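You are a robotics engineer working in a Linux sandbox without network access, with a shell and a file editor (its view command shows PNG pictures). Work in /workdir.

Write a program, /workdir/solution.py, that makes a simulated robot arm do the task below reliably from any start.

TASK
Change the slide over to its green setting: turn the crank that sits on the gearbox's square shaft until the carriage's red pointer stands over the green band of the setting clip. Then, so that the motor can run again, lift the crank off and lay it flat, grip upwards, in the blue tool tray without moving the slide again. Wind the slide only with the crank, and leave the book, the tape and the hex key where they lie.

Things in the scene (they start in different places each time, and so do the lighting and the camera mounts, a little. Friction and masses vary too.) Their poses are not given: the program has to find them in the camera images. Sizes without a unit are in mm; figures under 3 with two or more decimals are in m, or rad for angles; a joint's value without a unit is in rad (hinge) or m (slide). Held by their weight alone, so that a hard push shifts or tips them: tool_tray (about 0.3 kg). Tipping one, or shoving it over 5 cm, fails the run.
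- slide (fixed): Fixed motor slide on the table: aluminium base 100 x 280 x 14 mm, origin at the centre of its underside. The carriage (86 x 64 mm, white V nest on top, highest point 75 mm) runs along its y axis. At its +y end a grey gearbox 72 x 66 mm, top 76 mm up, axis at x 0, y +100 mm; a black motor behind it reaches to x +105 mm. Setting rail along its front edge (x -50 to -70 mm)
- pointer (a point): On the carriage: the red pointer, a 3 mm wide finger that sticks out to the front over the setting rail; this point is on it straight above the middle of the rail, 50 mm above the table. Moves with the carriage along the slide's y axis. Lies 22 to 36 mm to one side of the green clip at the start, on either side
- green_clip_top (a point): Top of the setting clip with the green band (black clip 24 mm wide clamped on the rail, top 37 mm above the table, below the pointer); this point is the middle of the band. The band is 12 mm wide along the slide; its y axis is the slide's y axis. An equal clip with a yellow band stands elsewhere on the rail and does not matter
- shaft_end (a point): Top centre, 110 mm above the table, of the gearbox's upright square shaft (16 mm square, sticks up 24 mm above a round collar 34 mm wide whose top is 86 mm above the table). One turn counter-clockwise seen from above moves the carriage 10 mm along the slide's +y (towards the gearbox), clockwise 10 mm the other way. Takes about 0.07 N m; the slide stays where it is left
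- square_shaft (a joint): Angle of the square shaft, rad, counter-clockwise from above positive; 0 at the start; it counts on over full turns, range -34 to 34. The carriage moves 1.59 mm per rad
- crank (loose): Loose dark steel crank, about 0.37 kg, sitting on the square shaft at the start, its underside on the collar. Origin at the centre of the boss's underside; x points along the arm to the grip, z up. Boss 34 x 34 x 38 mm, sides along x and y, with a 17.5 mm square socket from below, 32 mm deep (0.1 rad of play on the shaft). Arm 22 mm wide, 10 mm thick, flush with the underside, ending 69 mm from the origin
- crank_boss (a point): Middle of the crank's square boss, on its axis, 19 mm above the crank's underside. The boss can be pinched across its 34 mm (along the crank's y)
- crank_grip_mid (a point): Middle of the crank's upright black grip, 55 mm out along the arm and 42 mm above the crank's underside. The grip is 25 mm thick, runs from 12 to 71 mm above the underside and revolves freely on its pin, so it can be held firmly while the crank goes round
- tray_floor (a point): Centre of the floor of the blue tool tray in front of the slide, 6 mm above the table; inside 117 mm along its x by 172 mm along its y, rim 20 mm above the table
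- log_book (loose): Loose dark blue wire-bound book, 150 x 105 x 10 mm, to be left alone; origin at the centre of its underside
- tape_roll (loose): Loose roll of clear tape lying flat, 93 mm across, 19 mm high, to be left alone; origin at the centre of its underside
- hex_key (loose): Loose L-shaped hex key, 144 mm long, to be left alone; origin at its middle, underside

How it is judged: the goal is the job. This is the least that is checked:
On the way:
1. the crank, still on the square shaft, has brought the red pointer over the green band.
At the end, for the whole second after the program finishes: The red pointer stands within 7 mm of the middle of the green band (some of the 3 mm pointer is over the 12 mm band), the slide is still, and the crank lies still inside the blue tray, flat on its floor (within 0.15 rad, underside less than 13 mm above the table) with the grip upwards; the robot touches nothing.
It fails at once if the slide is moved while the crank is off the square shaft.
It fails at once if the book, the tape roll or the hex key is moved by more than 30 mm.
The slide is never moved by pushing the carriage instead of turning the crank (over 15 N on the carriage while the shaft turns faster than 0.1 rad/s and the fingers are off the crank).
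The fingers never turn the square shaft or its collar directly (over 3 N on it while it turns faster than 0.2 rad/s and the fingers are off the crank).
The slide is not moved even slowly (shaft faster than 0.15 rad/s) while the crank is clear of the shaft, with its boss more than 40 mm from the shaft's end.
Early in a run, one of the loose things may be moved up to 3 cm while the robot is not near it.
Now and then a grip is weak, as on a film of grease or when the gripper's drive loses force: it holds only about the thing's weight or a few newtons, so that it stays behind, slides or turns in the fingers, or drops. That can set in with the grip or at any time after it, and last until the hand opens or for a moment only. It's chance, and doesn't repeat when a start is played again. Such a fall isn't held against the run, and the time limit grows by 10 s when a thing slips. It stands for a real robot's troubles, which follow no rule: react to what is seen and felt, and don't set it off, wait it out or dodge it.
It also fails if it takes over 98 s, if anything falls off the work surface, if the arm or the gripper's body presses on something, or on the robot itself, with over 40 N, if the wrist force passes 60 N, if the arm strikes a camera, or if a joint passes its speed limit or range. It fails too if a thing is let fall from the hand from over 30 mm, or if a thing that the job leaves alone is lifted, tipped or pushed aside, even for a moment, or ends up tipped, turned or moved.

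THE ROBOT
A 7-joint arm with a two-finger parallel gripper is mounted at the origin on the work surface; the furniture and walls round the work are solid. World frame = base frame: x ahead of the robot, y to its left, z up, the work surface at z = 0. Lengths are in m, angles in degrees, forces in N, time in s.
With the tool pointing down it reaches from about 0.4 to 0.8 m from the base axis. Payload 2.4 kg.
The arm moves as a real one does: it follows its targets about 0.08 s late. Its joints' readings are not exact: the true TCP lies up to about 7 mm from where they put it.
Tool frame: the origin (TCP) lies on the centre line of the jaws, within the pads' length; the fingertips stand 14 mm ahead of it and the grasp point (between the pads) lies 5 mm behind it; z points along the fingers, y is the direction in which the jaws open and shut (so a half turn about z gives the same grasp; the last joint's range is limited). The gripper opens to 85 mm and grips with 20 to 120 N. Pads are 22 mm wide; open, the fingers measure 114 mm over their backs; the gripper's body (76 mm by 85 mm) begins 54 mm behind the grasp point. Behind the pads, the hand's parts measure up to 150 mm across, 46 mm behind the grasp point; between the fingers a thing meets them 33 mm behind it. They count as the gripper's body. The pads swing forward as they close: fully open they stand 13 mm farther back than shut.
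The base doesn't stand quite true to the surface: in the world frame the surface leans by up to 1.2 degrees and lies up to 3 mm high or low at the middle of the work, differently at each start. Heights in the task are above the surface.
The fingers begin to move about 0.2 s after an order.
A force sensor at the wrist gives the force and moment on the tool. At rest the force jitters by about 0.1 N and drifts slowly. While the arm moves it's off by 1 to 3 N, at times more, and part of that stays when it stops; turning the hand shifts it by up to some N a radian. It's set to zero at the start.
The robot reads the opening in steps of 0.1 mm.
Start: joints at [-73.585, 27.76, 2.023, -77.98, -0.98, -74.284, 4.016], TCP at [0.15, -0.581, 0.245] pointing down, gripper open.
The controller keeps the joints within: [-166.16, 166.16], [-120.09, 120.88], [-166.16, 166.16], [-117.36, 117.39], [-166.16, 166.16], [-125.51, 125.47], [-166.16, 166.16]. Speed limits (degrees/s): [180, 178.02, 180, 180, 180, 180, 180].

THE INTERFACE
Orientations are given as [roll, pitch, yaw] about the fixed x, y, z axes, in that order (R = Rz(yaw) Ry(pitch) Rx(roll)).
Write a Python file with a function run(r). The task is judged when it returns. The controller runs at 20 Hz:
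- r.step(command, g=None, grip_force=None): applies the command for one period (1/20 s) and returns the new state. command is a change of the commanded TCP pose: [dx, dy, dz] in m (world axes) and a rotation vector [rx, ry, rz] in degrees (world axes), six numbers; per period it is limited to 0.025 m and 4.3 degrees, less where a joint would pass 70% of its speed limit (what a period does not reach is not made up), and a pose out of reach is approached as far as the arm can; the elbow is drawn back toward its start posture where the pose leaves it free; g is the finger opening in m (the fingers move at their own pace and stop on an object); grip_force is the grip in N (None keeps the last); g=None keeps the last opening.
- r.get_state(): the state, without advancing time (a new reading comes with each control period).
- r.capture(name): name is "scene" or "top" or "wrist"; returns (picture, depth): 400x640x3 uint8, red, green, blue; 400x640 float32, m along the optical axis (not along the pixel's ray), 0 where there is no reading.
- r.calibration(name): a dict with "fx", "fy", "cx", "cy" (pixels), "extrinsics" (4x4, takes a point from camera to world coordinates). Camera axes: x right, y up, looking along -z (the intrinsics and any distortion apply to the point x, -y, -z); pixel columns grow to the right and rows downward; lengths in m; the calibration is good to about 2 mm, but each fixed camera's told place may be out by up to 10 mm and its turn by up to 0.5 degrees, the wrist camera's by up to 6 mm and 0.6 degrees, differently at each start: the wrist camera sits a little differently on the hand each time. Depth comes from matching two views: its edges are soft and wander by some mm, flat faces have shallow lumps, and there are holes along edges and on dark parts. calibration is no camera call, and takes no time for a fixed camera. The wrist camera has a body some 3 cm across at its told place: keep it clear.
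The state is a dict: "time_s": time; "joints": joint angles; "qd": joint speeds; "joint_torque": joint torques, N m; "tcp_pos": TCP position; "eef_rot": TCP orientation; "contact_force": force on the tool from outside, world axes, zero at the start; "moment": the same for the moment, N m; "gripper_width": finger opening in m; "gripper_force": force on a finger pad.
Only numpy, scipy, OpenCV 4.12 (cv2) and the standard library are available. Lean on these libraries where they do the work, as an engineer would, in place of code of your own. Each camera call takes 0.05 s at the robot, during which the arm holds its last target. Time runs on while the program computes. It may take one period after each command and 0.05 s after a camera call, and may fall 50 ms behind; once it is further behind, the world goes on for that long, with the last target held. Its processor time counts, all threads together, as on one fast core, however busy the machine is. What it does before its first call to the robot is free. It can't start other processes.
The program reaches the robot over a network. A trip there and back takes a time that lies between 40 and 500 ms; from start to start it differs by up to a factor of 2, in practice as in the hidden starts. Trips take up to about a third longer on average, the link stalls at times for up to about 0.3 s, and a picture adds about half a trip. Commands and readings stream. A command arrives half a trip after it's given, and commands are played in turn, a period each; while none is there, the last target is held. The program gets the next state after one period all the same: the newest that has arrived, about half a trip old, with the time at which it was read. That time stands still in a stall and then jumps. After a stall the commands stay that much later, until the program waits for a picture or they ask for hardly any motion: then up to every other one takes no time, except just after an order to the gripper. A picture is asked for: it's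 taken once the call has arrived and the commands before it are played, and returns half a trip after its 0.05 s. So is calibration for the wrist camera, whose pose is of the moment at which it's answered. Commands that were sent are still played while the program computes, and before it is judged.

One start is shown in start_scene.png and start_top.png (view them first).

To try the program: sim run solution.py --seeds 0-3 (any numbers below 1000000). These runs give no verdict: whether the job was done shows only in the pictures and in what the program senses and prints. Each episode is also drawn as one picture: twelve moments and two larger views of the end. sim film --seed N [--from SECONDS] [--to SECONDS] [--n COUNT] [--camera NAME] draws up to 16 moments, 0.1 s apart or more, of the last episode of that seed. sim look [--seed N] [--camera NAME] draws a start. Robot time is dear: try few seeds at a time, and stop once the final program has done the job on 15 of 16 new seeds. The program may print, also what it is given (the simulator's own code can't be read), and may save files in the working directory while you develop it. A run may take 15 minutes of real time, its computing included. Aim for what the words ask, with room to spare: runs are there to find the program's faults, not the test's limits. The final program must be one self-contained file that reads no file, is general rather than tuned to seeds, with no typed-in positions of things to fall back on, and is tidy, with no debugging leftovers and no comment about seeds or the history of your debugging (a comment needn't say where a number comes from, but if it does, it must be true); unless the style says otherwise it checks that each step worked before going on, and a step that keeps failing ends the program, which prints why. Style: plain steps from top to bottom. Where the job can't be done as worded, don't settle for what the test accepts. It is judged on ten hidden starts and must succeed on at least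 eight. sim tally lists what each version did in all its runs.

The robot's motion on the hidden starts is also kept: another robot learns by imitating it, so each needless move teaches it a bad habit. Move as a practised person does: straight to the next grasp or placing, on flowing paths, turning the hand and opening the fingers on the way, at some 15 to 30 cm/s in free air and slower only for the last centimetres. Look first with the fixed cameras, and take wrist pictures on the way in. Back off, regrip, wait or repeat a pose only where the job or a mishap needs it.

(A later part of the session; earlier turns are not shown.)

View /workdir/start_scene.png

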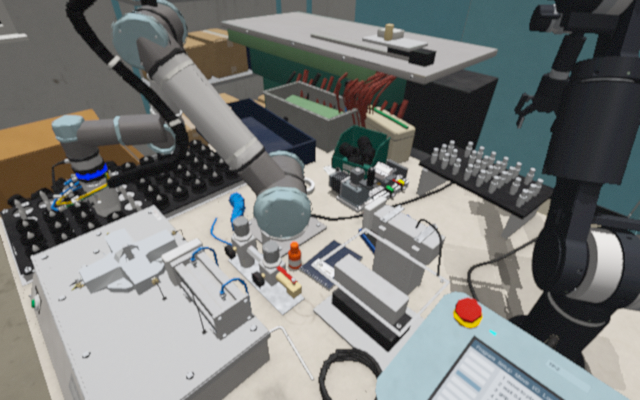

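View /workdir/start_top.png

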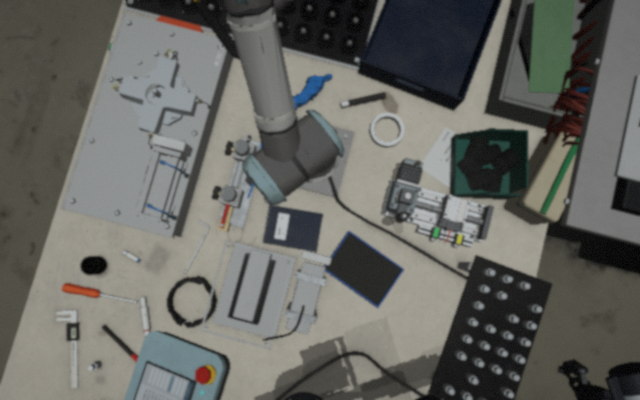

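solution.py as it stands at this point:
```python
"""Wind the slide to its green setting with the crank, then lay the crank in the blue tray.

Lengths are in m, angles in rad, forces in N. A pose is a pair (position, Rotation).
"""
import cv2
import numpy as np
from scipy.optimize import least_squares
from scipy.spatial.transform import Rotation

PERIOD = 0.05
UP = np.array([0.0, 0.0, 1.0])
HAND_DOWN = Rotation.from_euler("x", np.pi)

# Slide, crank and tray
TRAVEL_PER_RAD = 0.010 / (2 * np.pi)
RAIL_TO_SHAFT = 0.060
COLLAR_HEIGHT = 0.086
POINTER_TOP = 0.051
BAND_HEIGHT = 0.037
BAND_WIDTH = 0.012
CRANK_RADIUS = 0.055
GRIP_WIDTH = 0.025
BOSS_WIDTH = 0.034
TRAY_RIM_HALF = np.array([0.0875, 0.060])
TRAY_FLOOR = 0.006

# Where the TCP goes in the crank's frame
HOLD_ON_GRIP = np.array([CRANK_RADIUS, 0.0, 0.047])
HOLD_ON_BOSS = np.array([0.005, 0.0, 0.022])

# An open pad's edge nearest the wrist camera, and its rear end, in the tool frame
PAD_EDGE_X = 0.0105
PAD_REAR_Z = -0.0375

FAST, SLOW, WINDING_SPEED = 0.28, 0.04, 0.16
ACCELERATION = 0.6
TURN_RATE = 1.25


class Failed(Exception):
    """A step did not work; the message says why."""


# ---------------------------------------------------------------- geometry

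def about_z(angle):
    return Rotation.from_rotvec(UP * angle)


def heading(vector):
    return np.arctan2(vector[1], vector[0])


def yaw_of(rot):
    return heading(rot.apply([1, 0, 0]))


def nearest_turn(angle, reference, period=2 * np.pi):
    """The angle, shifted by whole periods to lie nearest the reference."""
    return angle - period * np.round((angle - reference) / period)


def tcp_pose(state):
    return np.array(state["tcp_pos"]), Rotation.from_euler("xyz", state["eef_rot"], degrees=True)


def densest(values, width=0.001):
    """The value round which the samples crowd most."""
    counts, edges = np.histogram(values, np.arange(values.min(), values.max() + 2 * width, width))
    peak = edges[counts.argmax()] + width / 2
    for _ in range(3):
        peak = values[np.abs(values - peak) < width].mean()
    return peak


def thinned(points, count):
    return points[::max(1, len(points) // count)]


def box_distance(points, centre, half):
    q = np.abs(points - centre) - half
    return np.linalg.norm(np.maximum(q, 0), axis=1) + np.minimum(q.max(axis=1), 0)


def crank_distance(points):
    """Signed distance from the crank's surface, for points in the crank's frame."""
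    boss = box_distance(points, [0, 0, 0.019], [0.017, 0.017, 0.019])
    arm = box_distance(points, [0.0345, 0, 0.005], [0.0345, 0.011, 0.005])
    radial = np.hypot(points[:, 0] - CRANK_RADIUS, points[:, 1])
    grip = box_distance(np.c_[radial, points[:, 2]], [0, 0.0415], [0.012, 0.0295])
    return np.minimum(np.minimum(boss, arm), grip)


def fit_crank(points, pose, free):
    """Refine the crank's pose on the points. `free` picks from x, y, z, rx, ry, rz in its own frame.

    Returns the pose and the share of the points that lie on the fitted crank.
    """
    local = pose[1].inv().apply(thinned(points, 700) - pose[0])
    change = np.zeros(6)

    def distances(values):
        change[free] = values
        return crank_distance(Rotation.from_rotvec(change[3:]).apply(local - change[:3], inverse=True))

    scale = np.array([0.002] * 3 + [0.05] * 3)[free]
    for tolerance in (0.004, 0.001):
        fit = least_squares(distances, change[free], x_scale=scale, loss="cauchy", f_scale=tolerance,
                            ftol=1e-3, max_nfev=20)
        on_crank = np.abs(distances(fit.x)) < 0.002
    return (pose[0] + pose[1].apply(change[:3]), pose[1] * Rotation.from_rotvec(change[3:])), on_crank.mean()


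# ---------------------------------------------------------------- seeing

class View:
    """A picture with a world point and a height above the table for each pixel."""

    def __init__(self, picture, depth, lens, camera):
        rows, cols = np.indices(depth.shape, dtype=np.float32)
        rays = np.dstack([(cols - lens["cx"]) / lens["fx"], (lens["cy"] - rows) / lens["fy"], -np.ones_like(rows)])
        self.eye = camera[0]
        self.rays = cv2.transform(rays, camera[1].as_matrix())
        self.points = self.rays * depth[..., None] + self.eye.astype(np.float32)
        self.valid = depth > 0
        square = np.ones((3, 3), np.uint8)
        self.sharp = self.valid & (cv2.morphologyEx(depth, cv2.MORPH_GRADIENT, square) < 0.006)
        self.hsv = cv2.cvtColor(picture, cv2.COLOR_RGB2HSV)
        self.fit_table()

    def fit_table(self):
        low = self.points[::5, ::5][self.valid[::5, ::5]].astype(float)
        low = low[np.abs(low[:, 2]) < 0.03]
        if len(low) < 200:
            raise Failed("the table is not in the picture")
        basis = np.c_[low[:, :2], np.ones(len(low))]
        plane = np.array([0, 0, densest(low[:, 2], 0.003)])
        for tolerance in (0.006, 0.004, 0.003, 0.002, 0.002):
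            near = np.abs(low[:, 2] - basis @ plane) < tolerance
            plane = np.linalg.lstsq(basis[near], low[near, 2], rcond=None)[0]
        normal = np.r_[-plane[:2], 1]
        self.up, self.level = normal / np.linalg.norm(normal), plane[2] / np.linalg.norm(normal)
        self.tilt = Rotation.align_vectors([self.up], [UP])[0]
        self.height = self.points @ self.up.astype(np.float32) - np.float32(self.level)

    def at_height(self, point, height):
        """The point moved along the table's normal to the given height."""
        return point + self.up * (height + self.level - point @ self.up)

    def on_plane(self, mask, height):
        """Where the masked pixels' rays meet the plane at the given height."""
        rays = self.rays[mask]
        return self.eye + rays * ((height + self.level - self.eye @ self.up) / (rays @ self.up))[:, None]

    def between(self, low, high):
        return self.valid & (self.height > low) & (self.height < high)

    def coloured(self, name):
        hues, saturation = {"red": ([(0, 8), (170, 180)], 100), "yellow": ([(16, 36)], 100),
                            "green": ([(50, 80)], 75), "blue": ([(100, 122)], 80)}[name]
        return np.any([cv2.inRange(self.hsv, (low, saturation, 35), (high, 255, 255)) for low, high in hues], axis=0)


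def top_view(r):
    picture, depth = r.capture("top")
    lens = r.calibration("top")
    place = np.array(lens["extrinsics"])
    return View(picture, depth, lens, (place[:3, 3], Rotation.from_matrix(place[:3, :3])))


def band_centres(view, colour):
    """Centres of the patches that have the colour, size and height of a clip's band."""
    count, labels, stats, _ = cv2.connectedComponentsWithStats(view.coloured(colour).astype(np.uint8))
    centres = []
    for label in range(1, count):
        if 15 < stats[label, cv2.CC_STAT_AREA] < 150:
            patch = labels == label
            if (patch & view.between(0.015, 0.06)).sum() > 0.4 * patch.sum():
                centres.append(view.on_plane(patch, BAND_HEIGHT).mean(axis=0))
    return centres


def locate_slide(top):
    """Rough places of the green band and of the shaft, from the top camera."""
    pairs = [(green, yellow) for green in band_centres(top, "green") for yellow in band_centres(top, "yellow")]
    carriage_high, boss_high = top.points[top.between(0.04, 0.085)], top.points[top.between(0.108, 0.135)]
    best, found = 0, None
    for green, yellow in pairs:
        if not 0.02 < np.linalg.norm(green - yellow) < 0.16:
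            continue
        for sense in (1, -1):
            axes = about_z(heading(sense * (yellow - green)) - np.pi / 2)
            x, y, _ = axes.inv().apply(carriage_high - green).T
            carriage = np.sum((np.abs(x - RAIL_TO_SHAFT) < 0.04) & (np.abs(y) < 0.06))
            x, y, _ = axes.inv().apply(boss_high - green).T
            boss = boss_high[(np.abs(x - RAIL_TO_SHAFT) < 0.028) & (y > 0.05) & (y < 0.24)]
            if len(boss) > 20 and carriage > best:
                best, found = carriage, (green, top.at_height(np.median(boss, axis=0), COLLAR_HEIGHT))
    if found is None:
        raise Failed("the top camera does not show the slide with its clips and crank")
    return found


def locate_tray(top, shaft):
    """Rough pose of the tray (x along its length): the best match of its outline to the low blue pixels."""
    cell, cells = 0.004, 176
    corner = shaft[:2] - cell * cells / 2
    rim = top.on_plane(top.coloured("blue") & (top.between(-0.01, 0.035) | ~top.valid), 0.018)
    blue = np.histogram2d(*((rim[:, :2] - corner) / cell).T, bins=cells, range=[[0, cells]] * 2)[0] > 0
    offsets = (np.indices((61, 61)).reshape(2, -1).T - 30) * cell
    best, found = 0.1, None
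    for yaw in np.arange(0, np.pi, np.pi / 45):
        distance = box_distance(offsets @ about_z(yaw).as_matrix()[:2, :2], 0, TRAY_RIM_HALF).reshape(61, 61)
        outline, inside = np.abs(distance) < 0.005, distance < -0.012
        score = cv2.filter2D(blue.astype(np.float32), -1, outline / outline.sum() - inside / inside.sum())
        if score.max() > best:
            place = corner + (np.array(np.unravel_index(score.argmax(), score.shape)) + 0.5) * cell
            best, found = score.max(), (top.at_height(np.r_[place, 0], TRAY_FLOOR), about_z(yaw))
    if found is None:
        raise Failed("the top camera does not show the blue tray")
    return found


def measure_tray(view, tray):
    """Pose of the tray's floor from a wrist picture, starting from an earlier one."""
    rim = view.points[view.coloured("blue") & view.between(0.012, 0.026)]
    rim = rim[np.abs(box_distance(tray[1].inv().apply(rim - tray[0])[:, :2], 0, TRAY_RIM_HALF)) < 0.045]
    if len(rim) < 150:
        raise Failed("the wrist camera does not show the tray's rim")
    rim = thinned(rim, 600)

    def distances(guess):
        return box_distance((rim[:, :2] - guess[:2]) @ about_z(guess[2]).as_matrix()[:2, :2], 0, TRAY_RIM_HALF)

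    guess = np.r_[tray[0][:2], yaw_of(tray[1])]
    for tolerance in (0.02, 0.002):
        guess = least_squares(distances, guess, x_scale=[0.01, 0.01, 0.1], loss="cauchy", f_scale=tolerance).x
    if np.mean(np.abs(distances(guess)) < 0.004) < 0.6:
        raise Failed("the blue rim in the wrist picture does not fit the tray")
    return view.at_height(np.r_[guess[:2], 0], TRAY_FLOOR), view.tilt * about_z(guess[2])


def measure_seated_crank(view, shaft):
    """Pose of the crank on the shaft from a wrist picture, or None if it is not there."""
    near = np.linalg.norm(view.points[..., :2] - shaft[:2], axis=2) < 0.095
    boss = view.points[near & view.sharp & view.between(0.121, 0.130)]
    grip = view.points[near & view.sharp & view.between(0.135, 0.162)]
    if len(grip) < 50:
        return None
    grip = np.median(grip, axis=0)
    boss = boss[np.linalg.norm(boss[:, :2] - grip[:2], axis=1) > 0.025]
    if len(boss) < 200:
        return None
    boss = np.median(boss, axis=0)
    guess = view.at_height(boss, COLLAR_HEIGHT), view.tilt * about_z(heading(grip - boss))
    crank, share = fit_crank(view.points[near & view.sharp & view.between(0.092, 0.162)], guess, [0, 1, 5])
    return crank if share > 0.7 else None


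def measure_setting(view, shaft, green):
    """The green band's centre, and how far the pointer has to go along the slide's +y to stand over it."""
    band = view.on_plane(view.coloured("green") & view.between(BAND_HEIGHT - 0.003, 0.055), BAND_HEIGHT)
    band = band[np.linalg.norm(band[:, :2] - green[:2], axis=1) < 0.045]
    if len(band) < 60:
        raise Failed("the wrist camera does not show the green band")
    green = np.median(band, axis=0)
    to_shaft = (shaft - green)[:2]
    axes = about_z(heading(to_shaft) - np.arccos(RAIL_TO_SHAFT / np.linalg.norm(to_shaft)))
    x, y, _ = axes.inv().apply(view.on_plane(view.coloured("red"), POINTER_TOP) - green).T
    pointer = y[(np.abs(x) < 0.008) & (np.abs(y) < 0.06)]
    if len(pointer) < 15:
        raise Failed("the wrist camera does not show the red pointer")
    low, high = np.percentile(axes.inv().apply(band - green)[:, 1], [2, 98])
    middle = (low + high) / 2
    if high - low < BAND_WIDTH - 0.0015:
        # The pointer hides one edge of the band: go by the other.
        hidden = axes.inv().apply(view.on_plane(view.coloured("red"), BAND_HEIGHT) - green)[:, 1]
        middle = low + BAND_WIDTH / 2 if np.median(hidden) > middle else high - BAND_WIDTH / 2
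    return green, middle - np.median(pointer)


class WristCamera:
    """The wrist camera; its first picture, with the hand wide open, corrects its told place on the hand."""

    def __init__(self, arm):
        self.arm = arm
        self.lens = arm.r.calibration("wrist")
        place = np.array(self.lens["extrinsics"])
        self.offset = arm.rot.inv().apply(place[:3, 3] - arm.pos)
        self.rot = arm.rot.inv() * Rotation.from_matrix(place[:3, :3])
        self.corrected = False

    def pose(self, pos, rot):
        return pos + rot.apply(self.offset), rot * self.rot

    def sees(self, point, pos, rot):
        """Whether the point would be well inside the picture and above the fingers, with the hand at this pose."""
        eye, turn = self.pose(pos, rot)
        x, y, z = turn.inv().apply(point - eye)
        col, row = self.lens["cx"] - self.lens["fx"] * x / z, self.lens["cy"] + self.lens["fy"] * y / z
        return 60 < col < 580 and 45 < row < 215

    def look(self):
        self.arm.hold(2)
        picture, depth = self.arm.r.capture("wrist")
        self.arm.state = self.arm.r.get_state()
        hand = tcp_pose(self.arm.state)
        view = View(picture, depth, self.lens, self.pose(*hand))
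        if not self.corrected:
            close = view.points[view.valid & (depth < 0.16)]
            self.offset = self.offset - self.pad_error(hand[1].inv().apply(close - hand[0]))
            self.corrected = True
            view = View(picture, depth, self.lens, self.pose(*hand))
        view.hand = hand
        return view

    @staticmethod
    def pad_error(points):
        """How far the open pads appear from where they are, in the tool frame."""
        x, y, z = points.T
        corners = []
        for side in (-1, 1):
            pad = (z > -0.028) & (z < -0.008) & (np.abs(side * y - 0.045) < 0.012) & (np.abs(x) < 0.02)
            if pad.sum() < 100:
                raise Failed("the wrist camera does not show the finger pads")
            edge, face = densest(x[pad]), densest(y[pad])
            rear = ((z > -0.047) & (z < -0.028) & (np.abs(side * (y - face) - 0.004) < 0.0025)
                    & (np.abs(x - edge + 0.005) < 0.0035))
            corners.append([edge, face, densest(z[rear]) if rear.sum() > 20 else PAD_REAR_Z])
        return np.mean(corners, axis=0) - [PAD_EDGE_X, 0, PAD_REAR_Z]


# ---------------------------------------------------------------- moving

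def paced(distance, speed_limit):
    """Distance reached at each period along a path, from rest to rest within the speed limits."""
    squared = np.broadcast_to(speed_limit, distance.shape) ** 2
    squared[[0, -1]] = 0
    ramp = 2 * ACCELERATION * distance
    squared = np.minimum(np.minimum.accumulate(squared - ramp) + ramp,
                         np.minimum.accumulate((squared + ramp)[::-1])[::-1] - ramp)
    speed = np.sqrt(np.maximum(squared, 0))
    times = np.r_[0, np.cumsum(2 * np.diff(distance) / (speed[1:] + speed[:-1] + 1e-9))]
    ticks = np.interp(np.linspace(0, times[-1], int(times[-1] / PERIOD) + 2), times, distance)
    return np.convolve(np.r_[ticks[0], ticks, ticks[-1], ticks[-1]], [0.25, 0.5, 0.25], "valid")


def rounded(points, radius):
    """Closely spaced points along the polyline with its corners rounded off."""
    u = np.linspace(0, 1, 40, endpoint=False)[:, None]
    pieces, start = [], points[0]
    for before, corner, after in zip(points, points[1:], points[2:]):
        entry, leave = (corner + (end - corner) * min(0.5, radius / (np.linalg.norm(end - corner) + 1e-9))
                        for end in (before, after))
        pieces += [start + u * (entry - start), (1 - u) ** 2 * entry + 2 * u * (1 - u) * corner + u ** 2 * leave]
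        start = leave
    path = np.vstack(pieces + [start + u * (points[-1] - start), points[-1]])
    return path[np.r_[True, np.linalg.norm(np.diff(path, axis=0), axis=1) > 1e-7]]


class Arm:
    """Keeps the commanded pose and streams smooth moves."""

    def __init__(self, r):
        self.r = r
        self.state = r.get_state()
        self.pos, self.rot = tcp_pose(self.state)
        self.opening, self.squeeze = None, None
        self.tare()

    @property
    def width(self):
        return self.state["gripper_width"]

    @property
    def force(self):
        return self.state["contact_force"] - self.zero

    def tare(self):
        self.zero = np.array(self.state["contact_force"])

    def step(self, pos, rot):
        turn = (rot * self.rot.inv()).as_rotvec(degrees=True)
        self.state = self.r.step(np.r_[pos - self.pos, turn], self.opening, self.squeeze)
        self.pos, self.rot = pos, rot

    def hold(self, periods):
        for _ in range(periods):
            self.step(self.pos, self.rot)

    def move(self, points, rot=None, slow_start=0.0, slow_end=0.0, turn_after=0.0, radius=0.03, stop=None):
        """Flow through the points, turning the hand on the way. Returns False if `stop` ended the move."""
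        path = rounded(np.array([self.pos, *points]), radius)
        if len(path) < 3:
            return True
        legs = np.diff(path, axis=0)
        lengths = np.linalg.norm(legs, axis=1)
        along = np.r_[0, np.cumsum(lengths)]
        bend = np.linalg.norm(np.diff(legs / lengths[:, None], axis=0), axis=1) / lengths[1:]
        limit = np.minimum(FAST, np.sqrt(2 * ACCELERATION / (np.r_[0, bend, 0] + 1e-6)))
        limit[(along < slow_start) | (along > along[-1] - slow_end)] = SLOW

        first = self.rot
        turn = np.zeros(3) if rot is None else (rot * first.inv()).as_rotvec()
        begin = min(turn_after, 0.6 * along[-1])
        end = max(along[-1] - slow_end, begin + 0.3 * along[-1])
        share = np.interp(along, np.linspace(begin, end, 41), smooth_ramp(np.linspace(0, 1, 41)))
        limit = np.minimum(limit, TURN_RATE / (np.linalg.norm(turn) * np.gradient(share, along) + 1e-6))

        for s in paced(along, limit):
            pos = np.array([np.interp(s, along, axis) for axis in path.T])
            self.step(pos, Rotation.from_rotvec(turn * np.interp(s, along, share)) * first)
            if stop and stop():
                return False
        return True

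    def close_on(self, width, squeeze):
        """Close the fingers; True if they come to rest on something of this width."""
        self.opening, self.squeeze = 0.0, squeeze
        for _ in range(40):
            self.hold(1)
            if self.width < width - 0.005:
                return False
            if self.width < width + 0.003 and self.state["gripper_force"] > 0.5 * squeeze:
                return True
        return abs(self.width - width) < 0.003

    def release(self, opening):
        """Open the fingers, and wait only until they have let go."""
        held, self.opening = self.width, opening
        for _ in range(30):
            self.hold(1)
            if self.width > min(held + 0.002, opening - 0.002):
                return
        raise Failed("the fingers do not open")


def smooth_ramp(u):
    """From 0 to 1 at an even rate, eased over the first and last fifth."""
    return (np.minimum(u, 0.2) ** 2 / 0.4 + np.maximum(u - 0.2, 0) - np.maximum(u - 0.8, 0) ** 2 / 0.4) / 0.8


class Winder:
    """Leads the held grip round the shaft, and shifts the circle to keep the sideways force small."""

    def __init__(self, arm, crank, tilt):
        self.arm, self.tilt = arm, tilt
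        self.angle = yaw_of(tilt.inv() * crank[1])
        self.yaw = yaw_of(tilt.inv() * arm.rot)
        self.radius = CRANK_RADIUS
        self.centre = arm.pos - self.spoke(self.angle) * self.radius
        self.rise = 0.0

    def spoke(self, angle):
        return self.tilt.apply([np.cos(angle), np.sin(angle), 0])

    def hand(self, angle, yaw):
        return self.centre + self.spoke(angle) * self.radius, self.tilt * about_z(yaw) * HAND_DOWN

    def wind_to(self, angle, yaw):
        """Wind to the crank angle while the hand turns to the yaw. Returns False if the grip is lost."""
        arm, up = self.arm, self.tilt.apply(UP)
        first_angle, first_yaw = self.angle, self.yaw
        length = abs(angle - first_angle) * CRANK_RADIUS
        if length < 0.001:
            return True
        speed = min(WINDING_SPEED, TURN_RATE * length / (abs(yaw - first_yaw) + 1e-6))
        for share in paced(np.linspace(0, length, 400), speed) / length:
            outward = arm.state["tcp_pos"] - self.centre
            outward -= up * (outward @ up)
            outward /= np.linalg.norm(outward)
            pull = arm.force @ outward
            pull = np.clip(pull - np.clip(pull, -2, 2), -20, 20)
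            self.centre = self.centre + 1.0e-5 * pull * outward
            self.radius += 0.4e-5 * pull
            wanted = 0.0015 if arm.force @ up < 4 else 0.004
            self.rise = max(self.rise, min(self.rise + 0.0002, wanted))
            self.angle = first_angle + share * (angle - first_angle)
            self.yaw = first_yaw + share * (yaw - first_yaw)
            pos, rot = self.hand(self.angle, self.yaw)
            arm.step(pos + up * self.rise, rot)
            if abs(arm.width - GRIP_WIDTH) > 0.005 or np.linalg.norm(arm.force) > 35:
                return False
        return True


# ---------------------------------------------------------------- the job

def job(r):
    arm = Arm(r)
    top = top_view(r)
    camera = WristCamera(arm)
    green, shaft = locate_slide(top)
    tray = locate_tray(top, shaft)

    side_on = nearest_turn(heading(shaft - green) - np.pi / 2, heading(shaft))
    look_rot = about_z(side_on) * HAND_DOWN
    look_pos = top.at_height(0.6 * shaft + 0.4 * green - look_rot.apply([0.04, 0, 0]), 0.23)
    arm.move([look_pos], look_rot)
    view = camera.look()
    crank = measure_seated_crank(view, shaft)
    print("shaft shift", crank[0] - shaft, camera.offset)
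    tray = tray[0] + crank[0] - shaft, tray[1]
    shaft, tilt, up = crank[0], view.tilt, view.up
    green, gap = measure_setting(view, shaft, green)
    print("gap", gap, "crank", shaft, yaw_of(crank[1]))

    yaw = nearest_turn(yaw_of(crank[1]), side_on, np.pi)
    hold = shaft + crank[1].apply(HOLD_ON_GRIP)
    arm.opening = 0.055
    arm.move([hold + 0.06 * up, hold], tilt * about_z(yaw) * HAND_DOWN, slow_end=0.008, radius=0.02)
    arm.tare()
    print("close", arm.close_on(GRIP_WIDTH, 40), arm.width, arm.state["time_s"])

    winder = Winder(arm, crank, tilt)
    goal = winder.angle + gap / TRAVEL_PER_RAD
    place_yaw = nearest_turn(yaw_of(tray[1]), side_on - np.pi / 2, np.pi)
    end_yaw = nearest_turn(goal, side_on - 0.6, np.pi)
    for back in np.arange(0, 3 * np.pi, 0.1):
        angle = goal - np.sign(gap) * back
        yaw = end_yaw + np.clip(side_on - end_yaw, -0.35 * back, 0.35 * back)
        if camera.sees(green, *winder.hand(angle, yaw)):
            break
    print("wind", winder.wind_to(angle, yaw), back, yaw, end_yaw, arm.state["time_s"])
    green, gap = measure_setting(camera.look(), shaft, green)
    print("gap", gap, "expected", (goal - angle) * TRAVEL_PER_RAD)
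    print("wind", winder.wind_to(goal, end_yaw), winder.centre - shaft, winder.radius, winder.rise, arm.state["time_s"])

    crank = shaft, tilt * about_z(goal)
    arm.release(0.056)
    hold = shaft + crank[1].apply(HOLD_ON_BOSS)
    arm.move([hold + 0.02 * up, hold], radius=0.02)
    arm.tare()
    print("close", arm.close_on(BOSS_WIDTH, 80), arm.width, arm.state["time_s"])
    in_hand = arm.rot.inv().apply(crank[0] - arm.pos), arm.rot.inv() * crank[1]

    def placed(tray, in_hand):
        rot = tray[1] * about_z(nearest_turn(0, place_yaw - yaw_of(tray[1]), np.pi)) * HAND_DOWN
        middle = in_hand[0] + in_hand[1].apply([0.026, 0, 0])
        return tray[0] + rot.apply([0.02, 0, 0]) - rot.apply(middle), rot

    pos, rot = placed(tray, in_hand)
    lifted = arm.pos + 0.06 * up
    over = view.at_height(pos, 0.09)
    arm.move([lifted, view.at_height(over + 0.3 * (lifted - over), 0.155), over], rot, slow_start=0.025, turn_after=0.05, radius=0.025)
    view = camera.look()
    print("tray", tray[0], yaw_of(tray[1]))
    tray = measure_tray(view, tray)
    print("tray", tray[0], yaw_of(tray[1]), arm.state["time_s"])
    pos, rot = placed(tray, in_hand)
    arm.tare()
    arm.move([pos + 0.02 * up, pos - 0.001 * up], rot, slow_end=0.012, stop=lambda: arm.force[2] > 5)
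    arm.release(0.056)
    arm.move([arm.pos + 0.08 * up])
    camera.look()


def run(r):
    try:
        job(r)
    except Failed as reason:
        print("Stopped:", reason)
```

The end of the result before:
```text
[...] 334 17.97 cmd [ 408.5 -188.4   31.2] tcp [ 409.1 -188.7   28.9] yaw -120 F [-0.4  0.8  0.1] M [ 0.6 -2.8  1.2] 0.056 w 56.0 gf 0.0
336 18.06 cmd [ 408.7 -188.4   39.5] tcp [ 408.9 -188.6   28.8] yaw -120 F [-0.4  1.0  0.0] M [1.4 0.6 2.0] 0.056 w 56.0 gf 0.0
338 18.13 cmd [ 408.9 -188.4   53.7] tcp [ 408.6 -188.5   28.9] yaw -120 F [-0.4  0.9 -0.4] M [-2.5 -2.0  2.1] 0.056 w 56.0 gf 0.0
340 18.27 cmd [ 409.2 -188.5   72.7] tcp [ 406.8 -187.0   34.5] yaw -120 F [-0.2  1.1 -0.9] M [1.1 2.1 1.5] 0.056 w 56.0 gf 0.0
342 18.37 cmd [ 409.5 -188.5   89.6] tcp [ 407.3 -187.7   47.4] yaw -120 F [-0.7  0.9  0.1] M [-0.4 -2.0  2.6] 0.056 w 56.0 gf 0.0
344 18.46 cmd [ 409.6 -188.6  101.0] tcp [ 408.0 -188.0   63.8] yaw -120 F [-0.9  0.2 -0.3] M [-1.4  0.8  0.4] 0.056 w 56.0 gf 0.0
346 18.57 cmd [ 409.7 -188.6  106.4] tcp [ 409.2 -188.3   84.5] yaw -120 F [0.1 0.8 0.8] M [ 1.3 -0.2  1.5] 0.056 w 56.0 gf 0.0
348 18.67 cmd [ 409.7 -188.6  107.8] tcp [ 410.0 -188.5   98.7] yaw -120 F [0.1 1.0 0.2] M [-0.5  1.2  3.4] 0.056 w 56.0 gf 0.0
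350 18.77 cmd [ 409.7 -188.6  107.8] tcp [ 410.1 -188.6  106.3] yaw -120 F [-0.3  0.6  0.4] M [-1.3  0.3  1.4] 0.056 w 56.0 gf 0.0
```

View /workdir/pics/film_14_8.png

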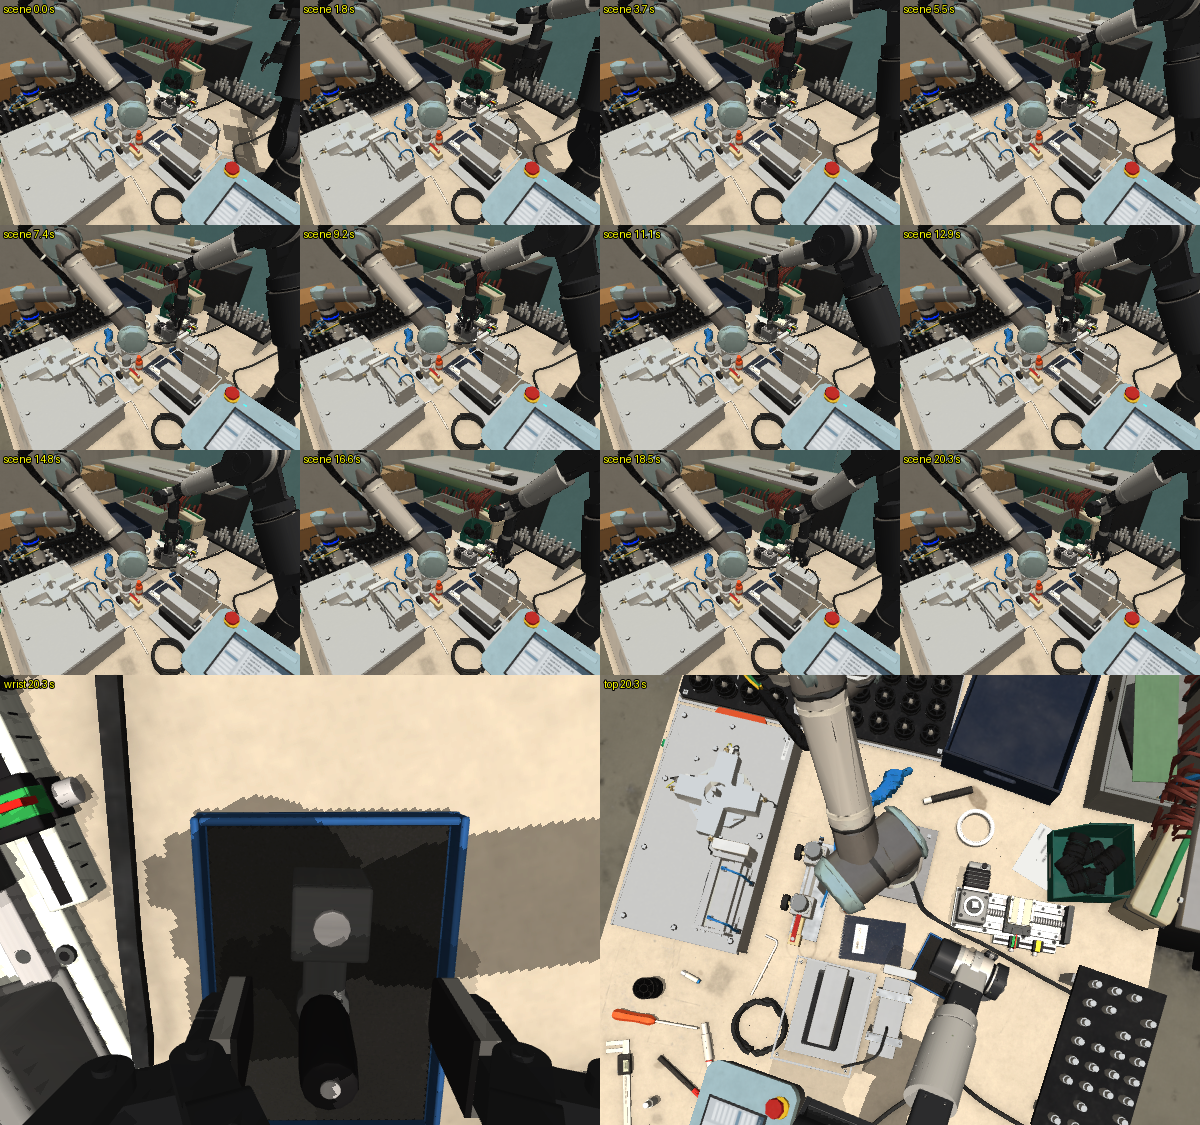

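```bash
cd /workdir; cat > ed.py <<'E'
s=open('solution.py').read()
def rep(a,b):
    global s
    assert s.count(a)==1,(s.count(a),a)
    s=s.replace(a,b)
rep('''TRAY_FLOOR = 0.006
''','''TRAY_FLOOR = 0.006
CRANK_MIDDLE = np.array([0.026, 0.0, 0.0])
CRANK_FOOT = np.array([[-0.017, -0.017, 0], [-0.017, 0.017, 0], [0.069, -0.011, 0], [0.069, 0.011, 0]])
''')
rep('''FAST, SLOW, WINDING_SPEED = 0.28, 0.04, 0.16
ACCELERATION = 0.6
TURN_RATE = 1.25
''','''# Boxes (centre, half size) round the knuckles, the gripper's body, the camera and the wrist, in the tool frame
HAND_BOXES = [([0, 0, -0.065], [0.020, 0.068, 0.025]), ([0, 0, -0.130], [0.038, 0.043, 0.071]),
              ([0.064, -0.016, -0.135], [0.030, 0.020, 0.022]), ([0, 0, -0.310], [0.055, 0.055, 0.110])]

FAST, SLOW, WINDING_SPEED = 0.28, 0.04, 0.16
ACCELERATION = 0.6
TURN_RATE = 1.25
STRADDLE = 0.056
MAX_LEAN = 0.8
SETTING_TOLERANCE = 0.002
ATTEMPTS = 4
''')
rep('''def densest(''','''def relative(pose, frame):
    """The pose as seen from the frame."""
    return frame[1].inv().apply(pose[0] - frame[0]), frame[1].inv() * pose[1]


def composed(frame, pose):
    """The world pose of something that has this pose in the frame."""
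    return frame[0] + frame[1].apply(pose[0]), frame[1] * pose[1]


def lean_of(axis, up):
    """Rotation vector that tips `up` over on to the axis."""
    return Rotation.align_vectors([axis], [up])[0].as_rotvec()


def densest(''')
rep('''def fit_crank(''','''def hand_clearance(hand, obstacles):
    """Least distance between the hand's bulky parts and the obstacle points, a few stray points aside."""
    local = hand[1].inv().apply(obstacles - hand[0])
    return np.sort(np.min([box_distance(local, *box) for box in HAND_BOXES], axis=0))[3]


def fit_crank(''')
rep('''def measure_setting(''','''def measure_held_crank(view, in_hand, width):
    """The crank's pose in the hand, starting from what it was at the grasp; None if it does not show there."""
    close = view.points[view.sharp & view.between(0.03, 0.2)][::3]
    points = view.hand[1].inv().apply(close - view.hand[0])
    points = points[(np.abs(points[:, 1]) < width / 2 - 0.002) & (np.abs(points[:, 0]) < 0.08)
                    & (points[:, 2] > -0.035) & (points[:, 2] < 0.075)]
    if len(points) < 100:
        return None
    for swing in (0, 0.4, -0.4, 0.8, -0.8):
        guess = composed((np.zeros(3), Rotation.from_rotvec([0, swing, 0])), in_hand)
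        pose, share = fit_crank(points, guess, [0, 2, 4])
        if share > 0.8:
            return pose
    return None


def search_loose_crank(view, scene):
    """Pose of a fallen crank, however it lies, or None. It is sought in what stands above the scene as first seen."""
    cell, cells = 0.004, 250
    corner = view.hand[0][:2] - cell * cells / 2

    def cell_of(points):
        return tuple(np.clip((points[:, :2] - corner) / cell, 0, cells - 1).astype(int).T)

    relief = np.zeros((cells, cells), np.float32)
    np.maximum.at(relief, cell_of(scene), scene @ view.up - view.level)
    relief = cv2.dilate(relief, np.ones((3, 3), np.uint8))
    seen = view.sharp & view.between(0.014, 0.165) & ~view.coloured("blue")
    points = view.points[seen]
    points = points[view.height[seen] > relief[cell_of(points)] + 0.006]
    if len(points) < 300:
        return None
    taken = np.zeros((cells, cells), np.uint8)
    taken[cell_of(points)] = 1
    labels = cv2.connectedComponents(cv2.dilate(taken, np.ones((3, 3), np.uint8)))[1][cell_of(points)]
    heart = points[labels == np.bincount(labels).argmax()].mean(axis=0)
    points = points[np.linalg.norm(points - heart, axis=1) < 0.085]

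    fits = []
    for resting in ([0, 0, 0], [np.pi / 2, 0, 0], [-np.pi / 2, 0, 0], [0, -np.pi / 2, 0], [0, 2.6, 0]):
        for yaw in np.arange(0, 2 * np.pi, np.pi / 4):
            rot = about_z(yaw) * Rotation.from_rotvec(resting)
            guess = points.mean(axis=0) - 0.012 * view.up - rot.apply([0.024, 0, 0.028]), rot
            fits.append(fit_crank(thinned(points, 150), guess, list(range(6))))
    crank, share = fit_crank(points, max(fits, key=lambda fit: fit[1])[0], list(range(6)))
    return crank if share > 0.7 else None


def lies_in_tray(crank, tray):
    """Whether the crank stands flat on the tray's floor, grip upwards, clear of the rim."""
    pos, rot = relative(crank, tray)
    foot = pos + rot.apply(CRANK_FOOT)
    return (rot.apply(UP)[2] > np.cos(0.08) and abs(pos[2]) < 0.004
            and box_distance(foot[:, :2], 0, TRAY_RIM_HALF).max() < -0.001)


def measure_setting(''')
rep('''def smooth_ramp(u):
    """From 0 to 1 at an even rate, eased over the first and last fifth."""
    return (np.minimum(u, 0.2) ** 2 / 0.4 + np.maximum(u - 0.2, 0) - np.maximum(u - 0.8, 0) ** 2 / 0.4) / 0.8


''','')
rep('''def rounded(''','''def smooth_ramp(u):
    """From 0 to 1 at an even rate, eased over the first and last fifth."""
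    return (np.minimum(u, 0.2) ** 2 / 0.4 + np.maximum(u - 0.2, 0) - np.maximum(u - 0.8, 0) ** 2 / 0.4) / 0.8


def beyond(force, dead_band):
    """The part of a force outside the sensor's dead band, kept within 20 N."""
    return np.clip(force - np.clip(force, -dead_band, dead_band), -20, 20)


def rounded(''')
rep('''        """Flow through the points, turning the hand on the way. Returns False if `stop` ended the move."""
''','''        """Flow through the points, turning the hand on the way. Returns False if `stop` ended the move.

        Over the slow start the hand gives way to sideways forces.
        """
''')
rep('''        for s in paced(along, limit):
            pos = np.array([np.interp(s, along, axis) for axis in path.T])
''','''        give = np.zeros(3)
        for s in paced(along, limit):
            if s < slow_start:
                give[:2] += 2e-5 * beyond(self.force[:2], 2)
            pos = np.array([np.interp(s, along, axis) for axis in path.T]) + give
''')
rep('''        for _ in range(40):
            self.hold(1)
            if self.width < width - 0.005:
                return False
            if self.width < width + 0.003 and self.state["gripper_force"] > 0.5 * squeeze:
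                return True
        return abs(self.width - width) < 0.003
''','''        for _ in range(40):
            before = self.state
            self.hold(1)
            if self.width < width - 0.005:
                return False
            at_rest = self.state["time_s"] > before["time_s"] and before["gripper_width"] - self.width < 0.0003
            if self.holds(width) and (at_rest or self.state["gripper_force"] > 0.5 * squeeze):
                return True
        return False

    def holds(self, width):
        return abs(self.width - width) < 0.004
''')
rep('''            pull = arm.force @ outward
            pull = np.clip(pull - np.clip(pull, -2, 2), -20, 20)
''','''            pull = beyond(arm.force @ outward, 2)
''')
rep("if abs(arm.width - GRIP_WIDTH) > 0.005 or","if not arm.holds(GRIP_WIDTH) or")
rep("GRIP_WIDTH = 0.025","GRIP_WIDTH = 0.024")
s=s[:s.index('def job(r):')]+'''class Job:
    """What is known of the scene, and the steps of the job."""

    def __init__(self, r):
        self.arm = Arm(r)
        self.top = top_view(r)
        self.camera = WristCamera(self.arm)
        self.green, self.shaft = locate_slide(self.top)
        self.tray = locate_tray(self.top, self.shaft)
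        # With the hand at this yaw the slide runs across the wrist picture.
        self.side_on = nearest_turn(heading(self.shaft - self.green) - np.pi / 2, heading(self.shaft))
        self.view = self.crank = self.gap = self.scene = None
        self.seated = True

    def hand_yaw(self, axis_yaw):
        """Of the two yaws that line the hand up with an axis, the one between the slide's and the tray's views."""
        return nearest_turn(axis_yaw, self.side_on - 0.6, np.pi)

    def look_from_above(self, point):
        """Take a wrist picture of the point's surroundings, rising out of the clutter first."""
        arm = self.arm
        rot = about_z(self.side_on) * HAND_DOWN
        pos = self.top.at_height(point - rot.apply([0.04, 0, 0]), 0.23)
        arm.opening = 0.085
        climb = pos[2] - 0.02 - arm.pos[2]
        if climb > 0:
            arm.move([arm.pos + UP * climb, pos], rot, turn_after=climb - 0.02)
        else:
            arm.move([pos], rot)
        self.view = self.camera.look()

    def survey_slide(self):
        """Measure the crank on the shaft and the pointer's distance from the band. False if the crank is off."""
        self.look_from_above(0.6 * self.shaft + 0.4 * self.green)
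        self.crank = measure_seated_crank(self.view, self.shaft)
        self.seated = self.crank is not None
        if self.seated:
            if self.scene is None:
                self.record_scene(self.crank[0] - self.shaft)
            self.shaft = self.crank[0]
            self.green, self.gap = measure_setting(self.view, self.shaft, self.green)
        return self.seated

    def record_scene(self, shift):
        """Keep what stands on the table, without the crank; `shift` brings the top camera in line with the wrist's."""
        self.tray = self.tray[0] + shift, self.tray[1]
        points = np.vstack([self.top.points[self.top.between(0.012, 0.5)] + shift,
                            thinned(self.view.points[self.view.sharp & self.view.between(0.012, 0.16)], 20000)])
        points = points[np.linalg.norm(points[:, :2] - self.tray[0][:2], axis=1) < 0.4]
        self.scene = points[crank_distance(self.crank[1].inv().apply(points - self.crank[0])) > 0.015]

    def obstacles(self, point):
        return thinned(self.scene[np.linalg.norm(self.scene[:, :2] - point[:2], axis=1) < 0.33], 5000)

    def wind(self):
        """Take the grip and wind the pointer over the band. Returns False if the grip is missed or lost."""
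        arm, tilt, up = self.arm, self.view.tilt, self.view.up
        hold = self.crank[0] + self.crank[1].apply(HOLD_ON_GRIP)
        yaw = nearest_turn(yaw_of(self.crank[1]), self.side_on, np.pi)
        arm.opening = STRADDLE
        arm.move([hold + 0.06 * up, hold], tilt * about_z(yaw) * HAND_DOWN, slow_end=0.008, radius=0.02)
        arm.tare()
        if not arm.close_on(GRIP_WIDTH, 40):
            return False

        # Wind to the last place before the goal from which the pointer shows, and check it there.
        winder = Winder(arm, self.crank, tilt)
        goal = winder.angle + self.gap / TRAVEL_PER_RAD
        end_yaw = self.hand_yaw(goal)
        for short in np.arange(0, abs(goal - winder.angle), 0.1):
            angle = goal - np.sign(self.gap) * short
            yaw = end_yaw + np.clip(self.side_on - end_yaw, -0.35 * short, 0.35 * short)
            if self.camera.sees(self.green, *winder.hand(angle, yaw)):
                if not winder.wind_to(angle, yaw):
                    return False
                self.green, gap = measure_setting(self.camera.look(), self.shaft, self.green)
                print(f"Pointer {1000 * gap:.1f} mm from the band's middle, "
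                      f"{1000 * (goal - angle) * TRAVEL_PER_RAD:.1f} mm expected")
                if abs(gap - (goal - angle) * TRAVEL_PER_RAD) > SETTING_TOLERANCE:
                    goal = angle + gap / TRAVEL_PER_RAD
                break

        # Finish with the jaws across the crank, ready to slide along it to the boss.
        if not winder.wind_to(goal, self.hand_yaw(goal)):
            return False
        self.crank, self.gap = (self.shaft, tilt * about_z(goal)), 0.0
        arm.release(STRADDLE)
        return True

    def pinch_boss(self):
        """Pinch the upright crank across its boss. Returns False if the fingers miss it."""
        arm, (origin, turn) = self.arm, self.crank
        hold, axis = origin + turn.apply(HOLD_ON_BOSS), turn.apply(UP)
        rot = turn * about_z(self.hand_yaw(yaw_of(turn)) - yaw_of(turn)) * HAND_DOWN
        arm.opening = STRADDLE
        if np.linalg.norm(arm.pos - hold) < 0.07:
            arm.move([hold + 0.02 * axis, hold], rot, radius=0.02)
        elif not self.reach_down(hold, rot):
            return False
        arm.tare()
        return arm.close_on(BOSS_WIDTH, 80)

    def reach_down(self, hold, rot):
        """Come in along the fingers' own axis, the hand already turned. Returns False on a bump."""
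        arm = self.arm
        entry = hold - rot.apply([0, 0, 0.06])
        above = np.r_[entry[:2], max(entry[2] + 0.01, self.shaft[2] + 0.06)]
        arm.tare()
        return arm.move([above, entry, hold], rot, slow_end=0.035, turn_before=above[2] - entry[2] + 0.06,
                        stop=lambda: np.linalg.norm(arm.force) > 12)

    def take_lying_grip(self):
        """Take a crank on its side by the grip, leaning the hand so that it can stand the crank up."""
        arm, (origin, turn), up = self.arm, self.crank, self.view.up
        axis = turn.apply(UP)
        middle = origin + turn.apply([CRANK_RADIUS, 0, 0.055])
        obstacles = self.obstacles(middle)
        for lean in (0.7, 0.5, 0.3):
            rot = (self.view.tilt * Rotation.from_rotvec(about_z(heading(axis)).apply([0, lean, 0]))
                   * about_z(self.hand_yaw(heading(axis))) * HAND_DOWN)
            hold = self.view.at_height(middle, max(middle @ up - self.view.level + 0.006, 0.018))
            if hand_clearance((hold, rot), obstacles) > 0.008:
                arm.opening = 0.045
                if not self.reach_down(hold, rot):
                    return False
                arm.tare()
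                return arm.close_on(GRIP_WIDTH, 100)
        raise Failed("there is no room for the hand round the fallen crank")

    def placing_pose(self, in_hand):
        """Hand pose that stands the crank along the tray, just above its floor, with room round the hand."""
        arm, up = self.arm, self.tray[1].apply(UP)
        obstacles = self.obstacles(self.tray[0])
        obstacles = obstacles[obstacles[:, 2] > self.tray[0][2] + 0.04]
        options = []
        for sense in (0, np.pi):
            rot = self.tray[1] * about_z(sense) * in_hand[1].inv()
            lean = lean_of(-rot.apply(UP), up)
            rot = Rotation.from_rotvec(-lean * max(0, 1 - MAX_LEAN / (np.linalg.norm(lean) + 1e-9))) * rot
            if abs(nearest_turn(yaw_of(rot), yaw_of(arm.rot)) - heading(self.tray[0])) > 2.6:
                continue
            offset, turn = composed((np.zeros(3), rot), in_hand)
            lowest = ((offset + turn.apply(CRANK_FOOT)) @ up).min()
            middle = offset + turn.apply(CRANK_MIDDLE)
            centred = self.tray[0] - middle + up * (middle @ up - lowest + 0.001)
            for shift in np.array([[x, y, 0] for x in (-0.025, 0, 0.025) for y in (-0.008, 0, 0.008)]):
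                pos = centred + self.tray[1].apply(shift)
                room = hand_clearance((pos, rot), obstacles)
                cost = 0.3 * np.linalg.norm(shift) + 0.005 * (rot * arm.rot.inv()).magnitude() - min(room, 0.04)
                options.append((cost, room, pos, rot))
        _, room, pos, rot = min(options, key=lambda option: option[0], default=(0, 0, None, None))
        if room <= 0:
            raise Failed("there is no room for the hand over the tray")
        return pos, rot

    def lay_in_tray(self):
        """Pick the crank up, carry it to the tray and set it down. Returns False if it is missed or lost."""
        arm, up = self.arm, self.view.up
        upright = self.crank[1].apply(UP) @ up
        if upright < -0.5:
            raise Failed("the crank has fallen upside down")
        by_boss = upright > 0.75
        if not (self.pinch_boss() if by_boss else self.take_lying_grip()):
            return False
        width = BOSS_WIDTH if by_boss else GRIP_WIDTH
        in_hand = relative(self.crank if by_boss else hanging(self.crank, up), tcp_pose(arm.state))

        # Straight up until the crank is clear of the shaft and the slide, then across to look into the tray.
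        pos, rot = self.placing_pose(in_hand)
        over = pos + 0.065 * up
        if self.seated:
            lifted = arm.pos + 0.06 * up
            route = [lifted, self.view.at_height(0.7 * over + 0.3 * lifted, 0.155), over]
        else:
            height = 0.11 if by_boss else 0.16
            route = [self.view.at_height(arm.pos, height) + up * max(0, arm.pos[2] - self.tray[0][2] - 0.02),
                     self.view.at_height(over, height + 0.02), over]
        if not arm.move(route, rot, slow_start=0.025 if self.seated else 0.005, turn_after=0.05, radius=0.025,
                        stop=lambda: not arm.holds(width) or np.linalg.norm(arm.force) > 30):
            return False
        view = self.camera.look()
        self.tray = measure_tray(view, self.tray)
        if by_boss:
            in_hand = measure_held_crank(view, in_hand, width) or in_hand
        print("in hand", in_hand[0], in_hand[1].as_euler("xyz", degrees=True))

        pos, rot = self.placing_pose(in_hand)
        arm.tare()
        arm.move([pos + 0.025 * up, pos], rot, slow_end=0.012,
                 stop=lambda: not arm.holds(width) or arm.force @ up > 6)
        self.crank = composed((arm.pos, arm.rot), in_hand)
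        arm.release(STRADDLE)
        return True

    def check_tray(self):
        """Draw the hand back and look whether the crank lies properly in the tray."""
        arm = self.arm
        arm.move([arm.pos - arm.rot.apply([0, 0, 0.03]), arm.pos - arm.rot.apply([0, 0, 0.03]) + 0.05 * UP])
        view = self.camera.look()
        points = view.points[view.sharp & view.between(0.013, 0.082) & ~view.coloured("blue")][::3]
        points = points[box_distance(self.tray[1].inv().apply(points - self.tray[0])[:, :2], 0, TRAY_RIM_HALF) < -0.008]
        if len(points) < 100:
            return False
        crank, share = fit_crank(points, self.crank, list(range(6)))
        print("in tray", share, relative(crank, self.tray)[0], relative(crank, self.tray)[1].as_euler("xyz", degrees=True))
        return share > 0.7 and lies_in_tray(crank, self.tray)

    def find_crank_again(self):
        """After a mishap: let go, and look for the crank, first where the hand lost it."""
        arm = self.arm
        lost_at = tcp_pose(arm.state)[0]
        arm.release(STRADDLE)
        if self.seated and np.linalg.norm((lost_at - self.shaft)[:2]) < 0.07 and self.survey_slide():
            return
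        self.seated = False
        for place in (lost_at, self.tray[0], self.shaft):
            self.look_from_above(place)
            self.crank = search_loose_crank(self.view, self.scene)
            if self.crank is not None:
                print("found", self.crank[0], self.crank[1].as_euler("xyz", degrees=True))
                if np.linalg.norm((self.crank[0] - self.shaft)[:2]) < 0.005:
                    self.seated = True
                elif np.linalg.norm(self.crank[0] - self.tray[0]) < 0.12:
                    self.tray = measure_tray(self.view, self.tray)
                return
        raise Failed("the crank was lost and cannot be found again")


def hanging(crank, up):
    """The crank's pose once it has swung round its held grip to hang boss down."""
    origin, turn = crank
    pin = origin + turn.apply([CRANK_RADIUS, 0, 0])
    swung = turn * about_z(heading(turn.inv().apply(up)))
    return pin - swung.apply([CRANK_RADIUS, 0, 0]), swung


def do_job(r):
    # 1. Find the slide and the tray with the top camera.
    job = Job(r)

    # 2. On the way in, measure the crank and the pointer with the wrist camera.
    if not job.survey_slide():
        raise Failed("the wrist camera does not show the crank on the shaft")
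    print(f"The pointer has {1000 * job.gap:.1f} mm to go")

    for _ in range(ATTEMPTS):
        # 3. Wind the pointer over the green band.
        if abs(job.gap) > SETTING_TOLERANCE:
            if not job.seated:
                raise Failed("the crank came off the shaft before the slide was set")
            if not job.wind():
                print("Lost the crank's grip while winding")
                job.find_crank_again()
                continue

        # 4. Lift the crank off, lay it in the tray, and check how it lies.
        if job.lay_in_tray() and job.check_tray():
            return
        print("The crank did not arrive flat in the tray")
        job.find_crank_again()
        if lies_in_tray(job.crank, job.tray):
            return
    raise Failed(f"the crank slipped or was missed {ATTEMPTS} times")


def run(r):
    try:
        do_job(r)
        print("Done: the slide is at its green setting and the crank lies in the tray")
    except Failed as reason:
        print("Stopped:", reason)
'''
rep("turn_after=0.0, radius=0.03, stop=None):","turn_after=0.0, turn_before=0.0,\n             radius=0.03, stop=None):")
rep("end = max(along[-1] - slow_end, begin","end = max(along[-1] - max(slow_end, turn_before), begin")
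open('solution.py','w').write(s)
E
python3 ed.py; sed -i "s/^    name='d/    w.capture('top')\n    name='d/" harness.txt; cat solution.py harness.txt > dev.py; sim run dev.py --seeds 12-17
```

```text
seed 12: ran (19.64 s, 0.06 s of it while the program computed)
  peaks (forces smoothed over 0.04 s; joint_speed as a share of its limit): {'wrist_N': 10.08, 'joint_speed': 0.37}
  printed:
    The pointer has -23.5 mm to go
    Pointer -5.7 mm from the band's middle, -5.6 mm expected
    in hand [0.00446395 0.00067735 0.02289594] [-1.79926233e+02  2.94818455e-02  1.79994910e+02]
    in tray 0.9166666666666666 [-0.02600173 -0.00021784  0.00046353] [-0.23466831  0.53965965 -0.96308827]
    Done: the slide is at its green setting and the crank lies in the tray
    d/r5068698092.pkl
seed 13: ran (21.52 s, 0.74 s of it while the program computed)
  peaks (forces smoothed over 0.04 s; joint_speed as a share of its limit): {'wrist_N': 9.91, 'joint_speed': 0.37}
  printed:
    The pointer has -21.8 mm to go
    in hand [0.00462967 0.00073896 0.0229823 ] [-1.79988573e+02  4.63833265e-02 -1.79884619e+02]
    in tray 0.9188861985472155 [-0.02895706  0.00011993 -0.00450093] [ 2.35743832 -0.11613894  7.06367381]
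    The crank did not arrive flat in the tray
    found [ 0.3784174  -0.20273267  0.0086138 ] [ 0.39391879  0.74038554 60.80560483]
    Done: the slide is at its green setting and the crank lies in the tray
    d/r5071440038.pkl
seed 14: ran (21.42 s, 0.16 s of it while the program computed)
  peaks (forces smoothed over 0.04 s; joint_speed as a share of its limit): {'wrist_N': 10.08, 'joint_speed': 0.36}
  printed:
    The pointer has 30.1 mm to go
    Pointer 8.4 mm from the band's middle, 8.3 mm expected
    in hand [ 0.00533444 -0.00105051  0.02307774] [179.89666119  -0.31340516 179.98369271]
    in tray 0.9208972845336482 [-2.62553857e-02 -2.86913102e-05  3.34895533e-04] [ 0.16074829  0.4147634  -3.41851378]
    Done: the slide is at its green setting and the crank lies in the tray
    d/r5069230036.pkl
seed 15: ran (20.71 s, 0.07 s of it while the program computed)
  peaks (forces smoothed over 0.04 s; joint_speed as a share of its limit): {'wrist_N': 7.89, 'joint_speed': 0.4}
  printed:
    The pointer has 24.8 mm to go
    Pointer 2.7 mm from the band's middle, 2.9 mm expected
    in hand [-0.00328302 -0.00094705  0.02223642] [-1.79950782e+02 -2.92364788e-01 -3.31858131e-02]
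    in tray 0.9070967741935484 [-0.05223152  0.00171058  0.00091255] [-0.73549679  0.71501859 -3.89340258]
    Done: the slide is at its green setting and the crank lies in the tray
    d/r5073243732.pkl
seed 16: ran (19.66 s, 0.15 s of it while the program computed)
  peaks (forces smoothed over 0.04 s; joint_speed as a share of its limit): {'wrist_N': 7.32, 'joint_speed': 0.4}
  printed:
    The pointer has -24.5 mm to go
    in hand [-0.00376816 -0.0008449   0.02211219] [-1.79971271e+02 -6.29195783e-01 -2.62916540e-02]
    in tray 0.9007832898172323 [-0.02628934 -0.00209969  0.00066128] [0.33951381 0.52314937 3.46028027]
    Done: the slide is at its green setting and the crank lies in the tray
    d/r5091160428.pkl
seed 17: ran (19.92 s, 0.15 s of it while the program computed)
  peaks (forces smoothed over 0.04 s; joint_speed as a share of its limit): {'wrist_N': 11.37, 'joint_speed': 0.33}
  printed:
    The pointer has 27.8 mm to go
    Pointer 6.0 mm from the band's middle, 5.9 mm expected
    in hand [0.00233325 0.00239305 0.0229928 ] [-179.66384792    0.23812238 -179.90166562]
    in tray 0.9123222748815166 [-0.02599622 -0.00014384  0.00051158] [ 0.0731029   0.44273682 -3.73132775]
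    Done: the slide is at its green setting and the crank lies in the tray
    d/r5092307273.pkl
seed 12 drawn, picture: /workdir/pics/film_20_12.png
seed 13 drawn, picture: /workdir/pics/film_20_13.png
seed 14 drawn, picture: /workdir/pics/film_20_14.png
seed 15 drawn, picture: /workdir/pics/film_20_15.png
seed 16 drawn, picture: /workdir/pics/film_20_16.png
seed 17 drawn, picture: /workdir/pics/film_20_17.png
6 run
```

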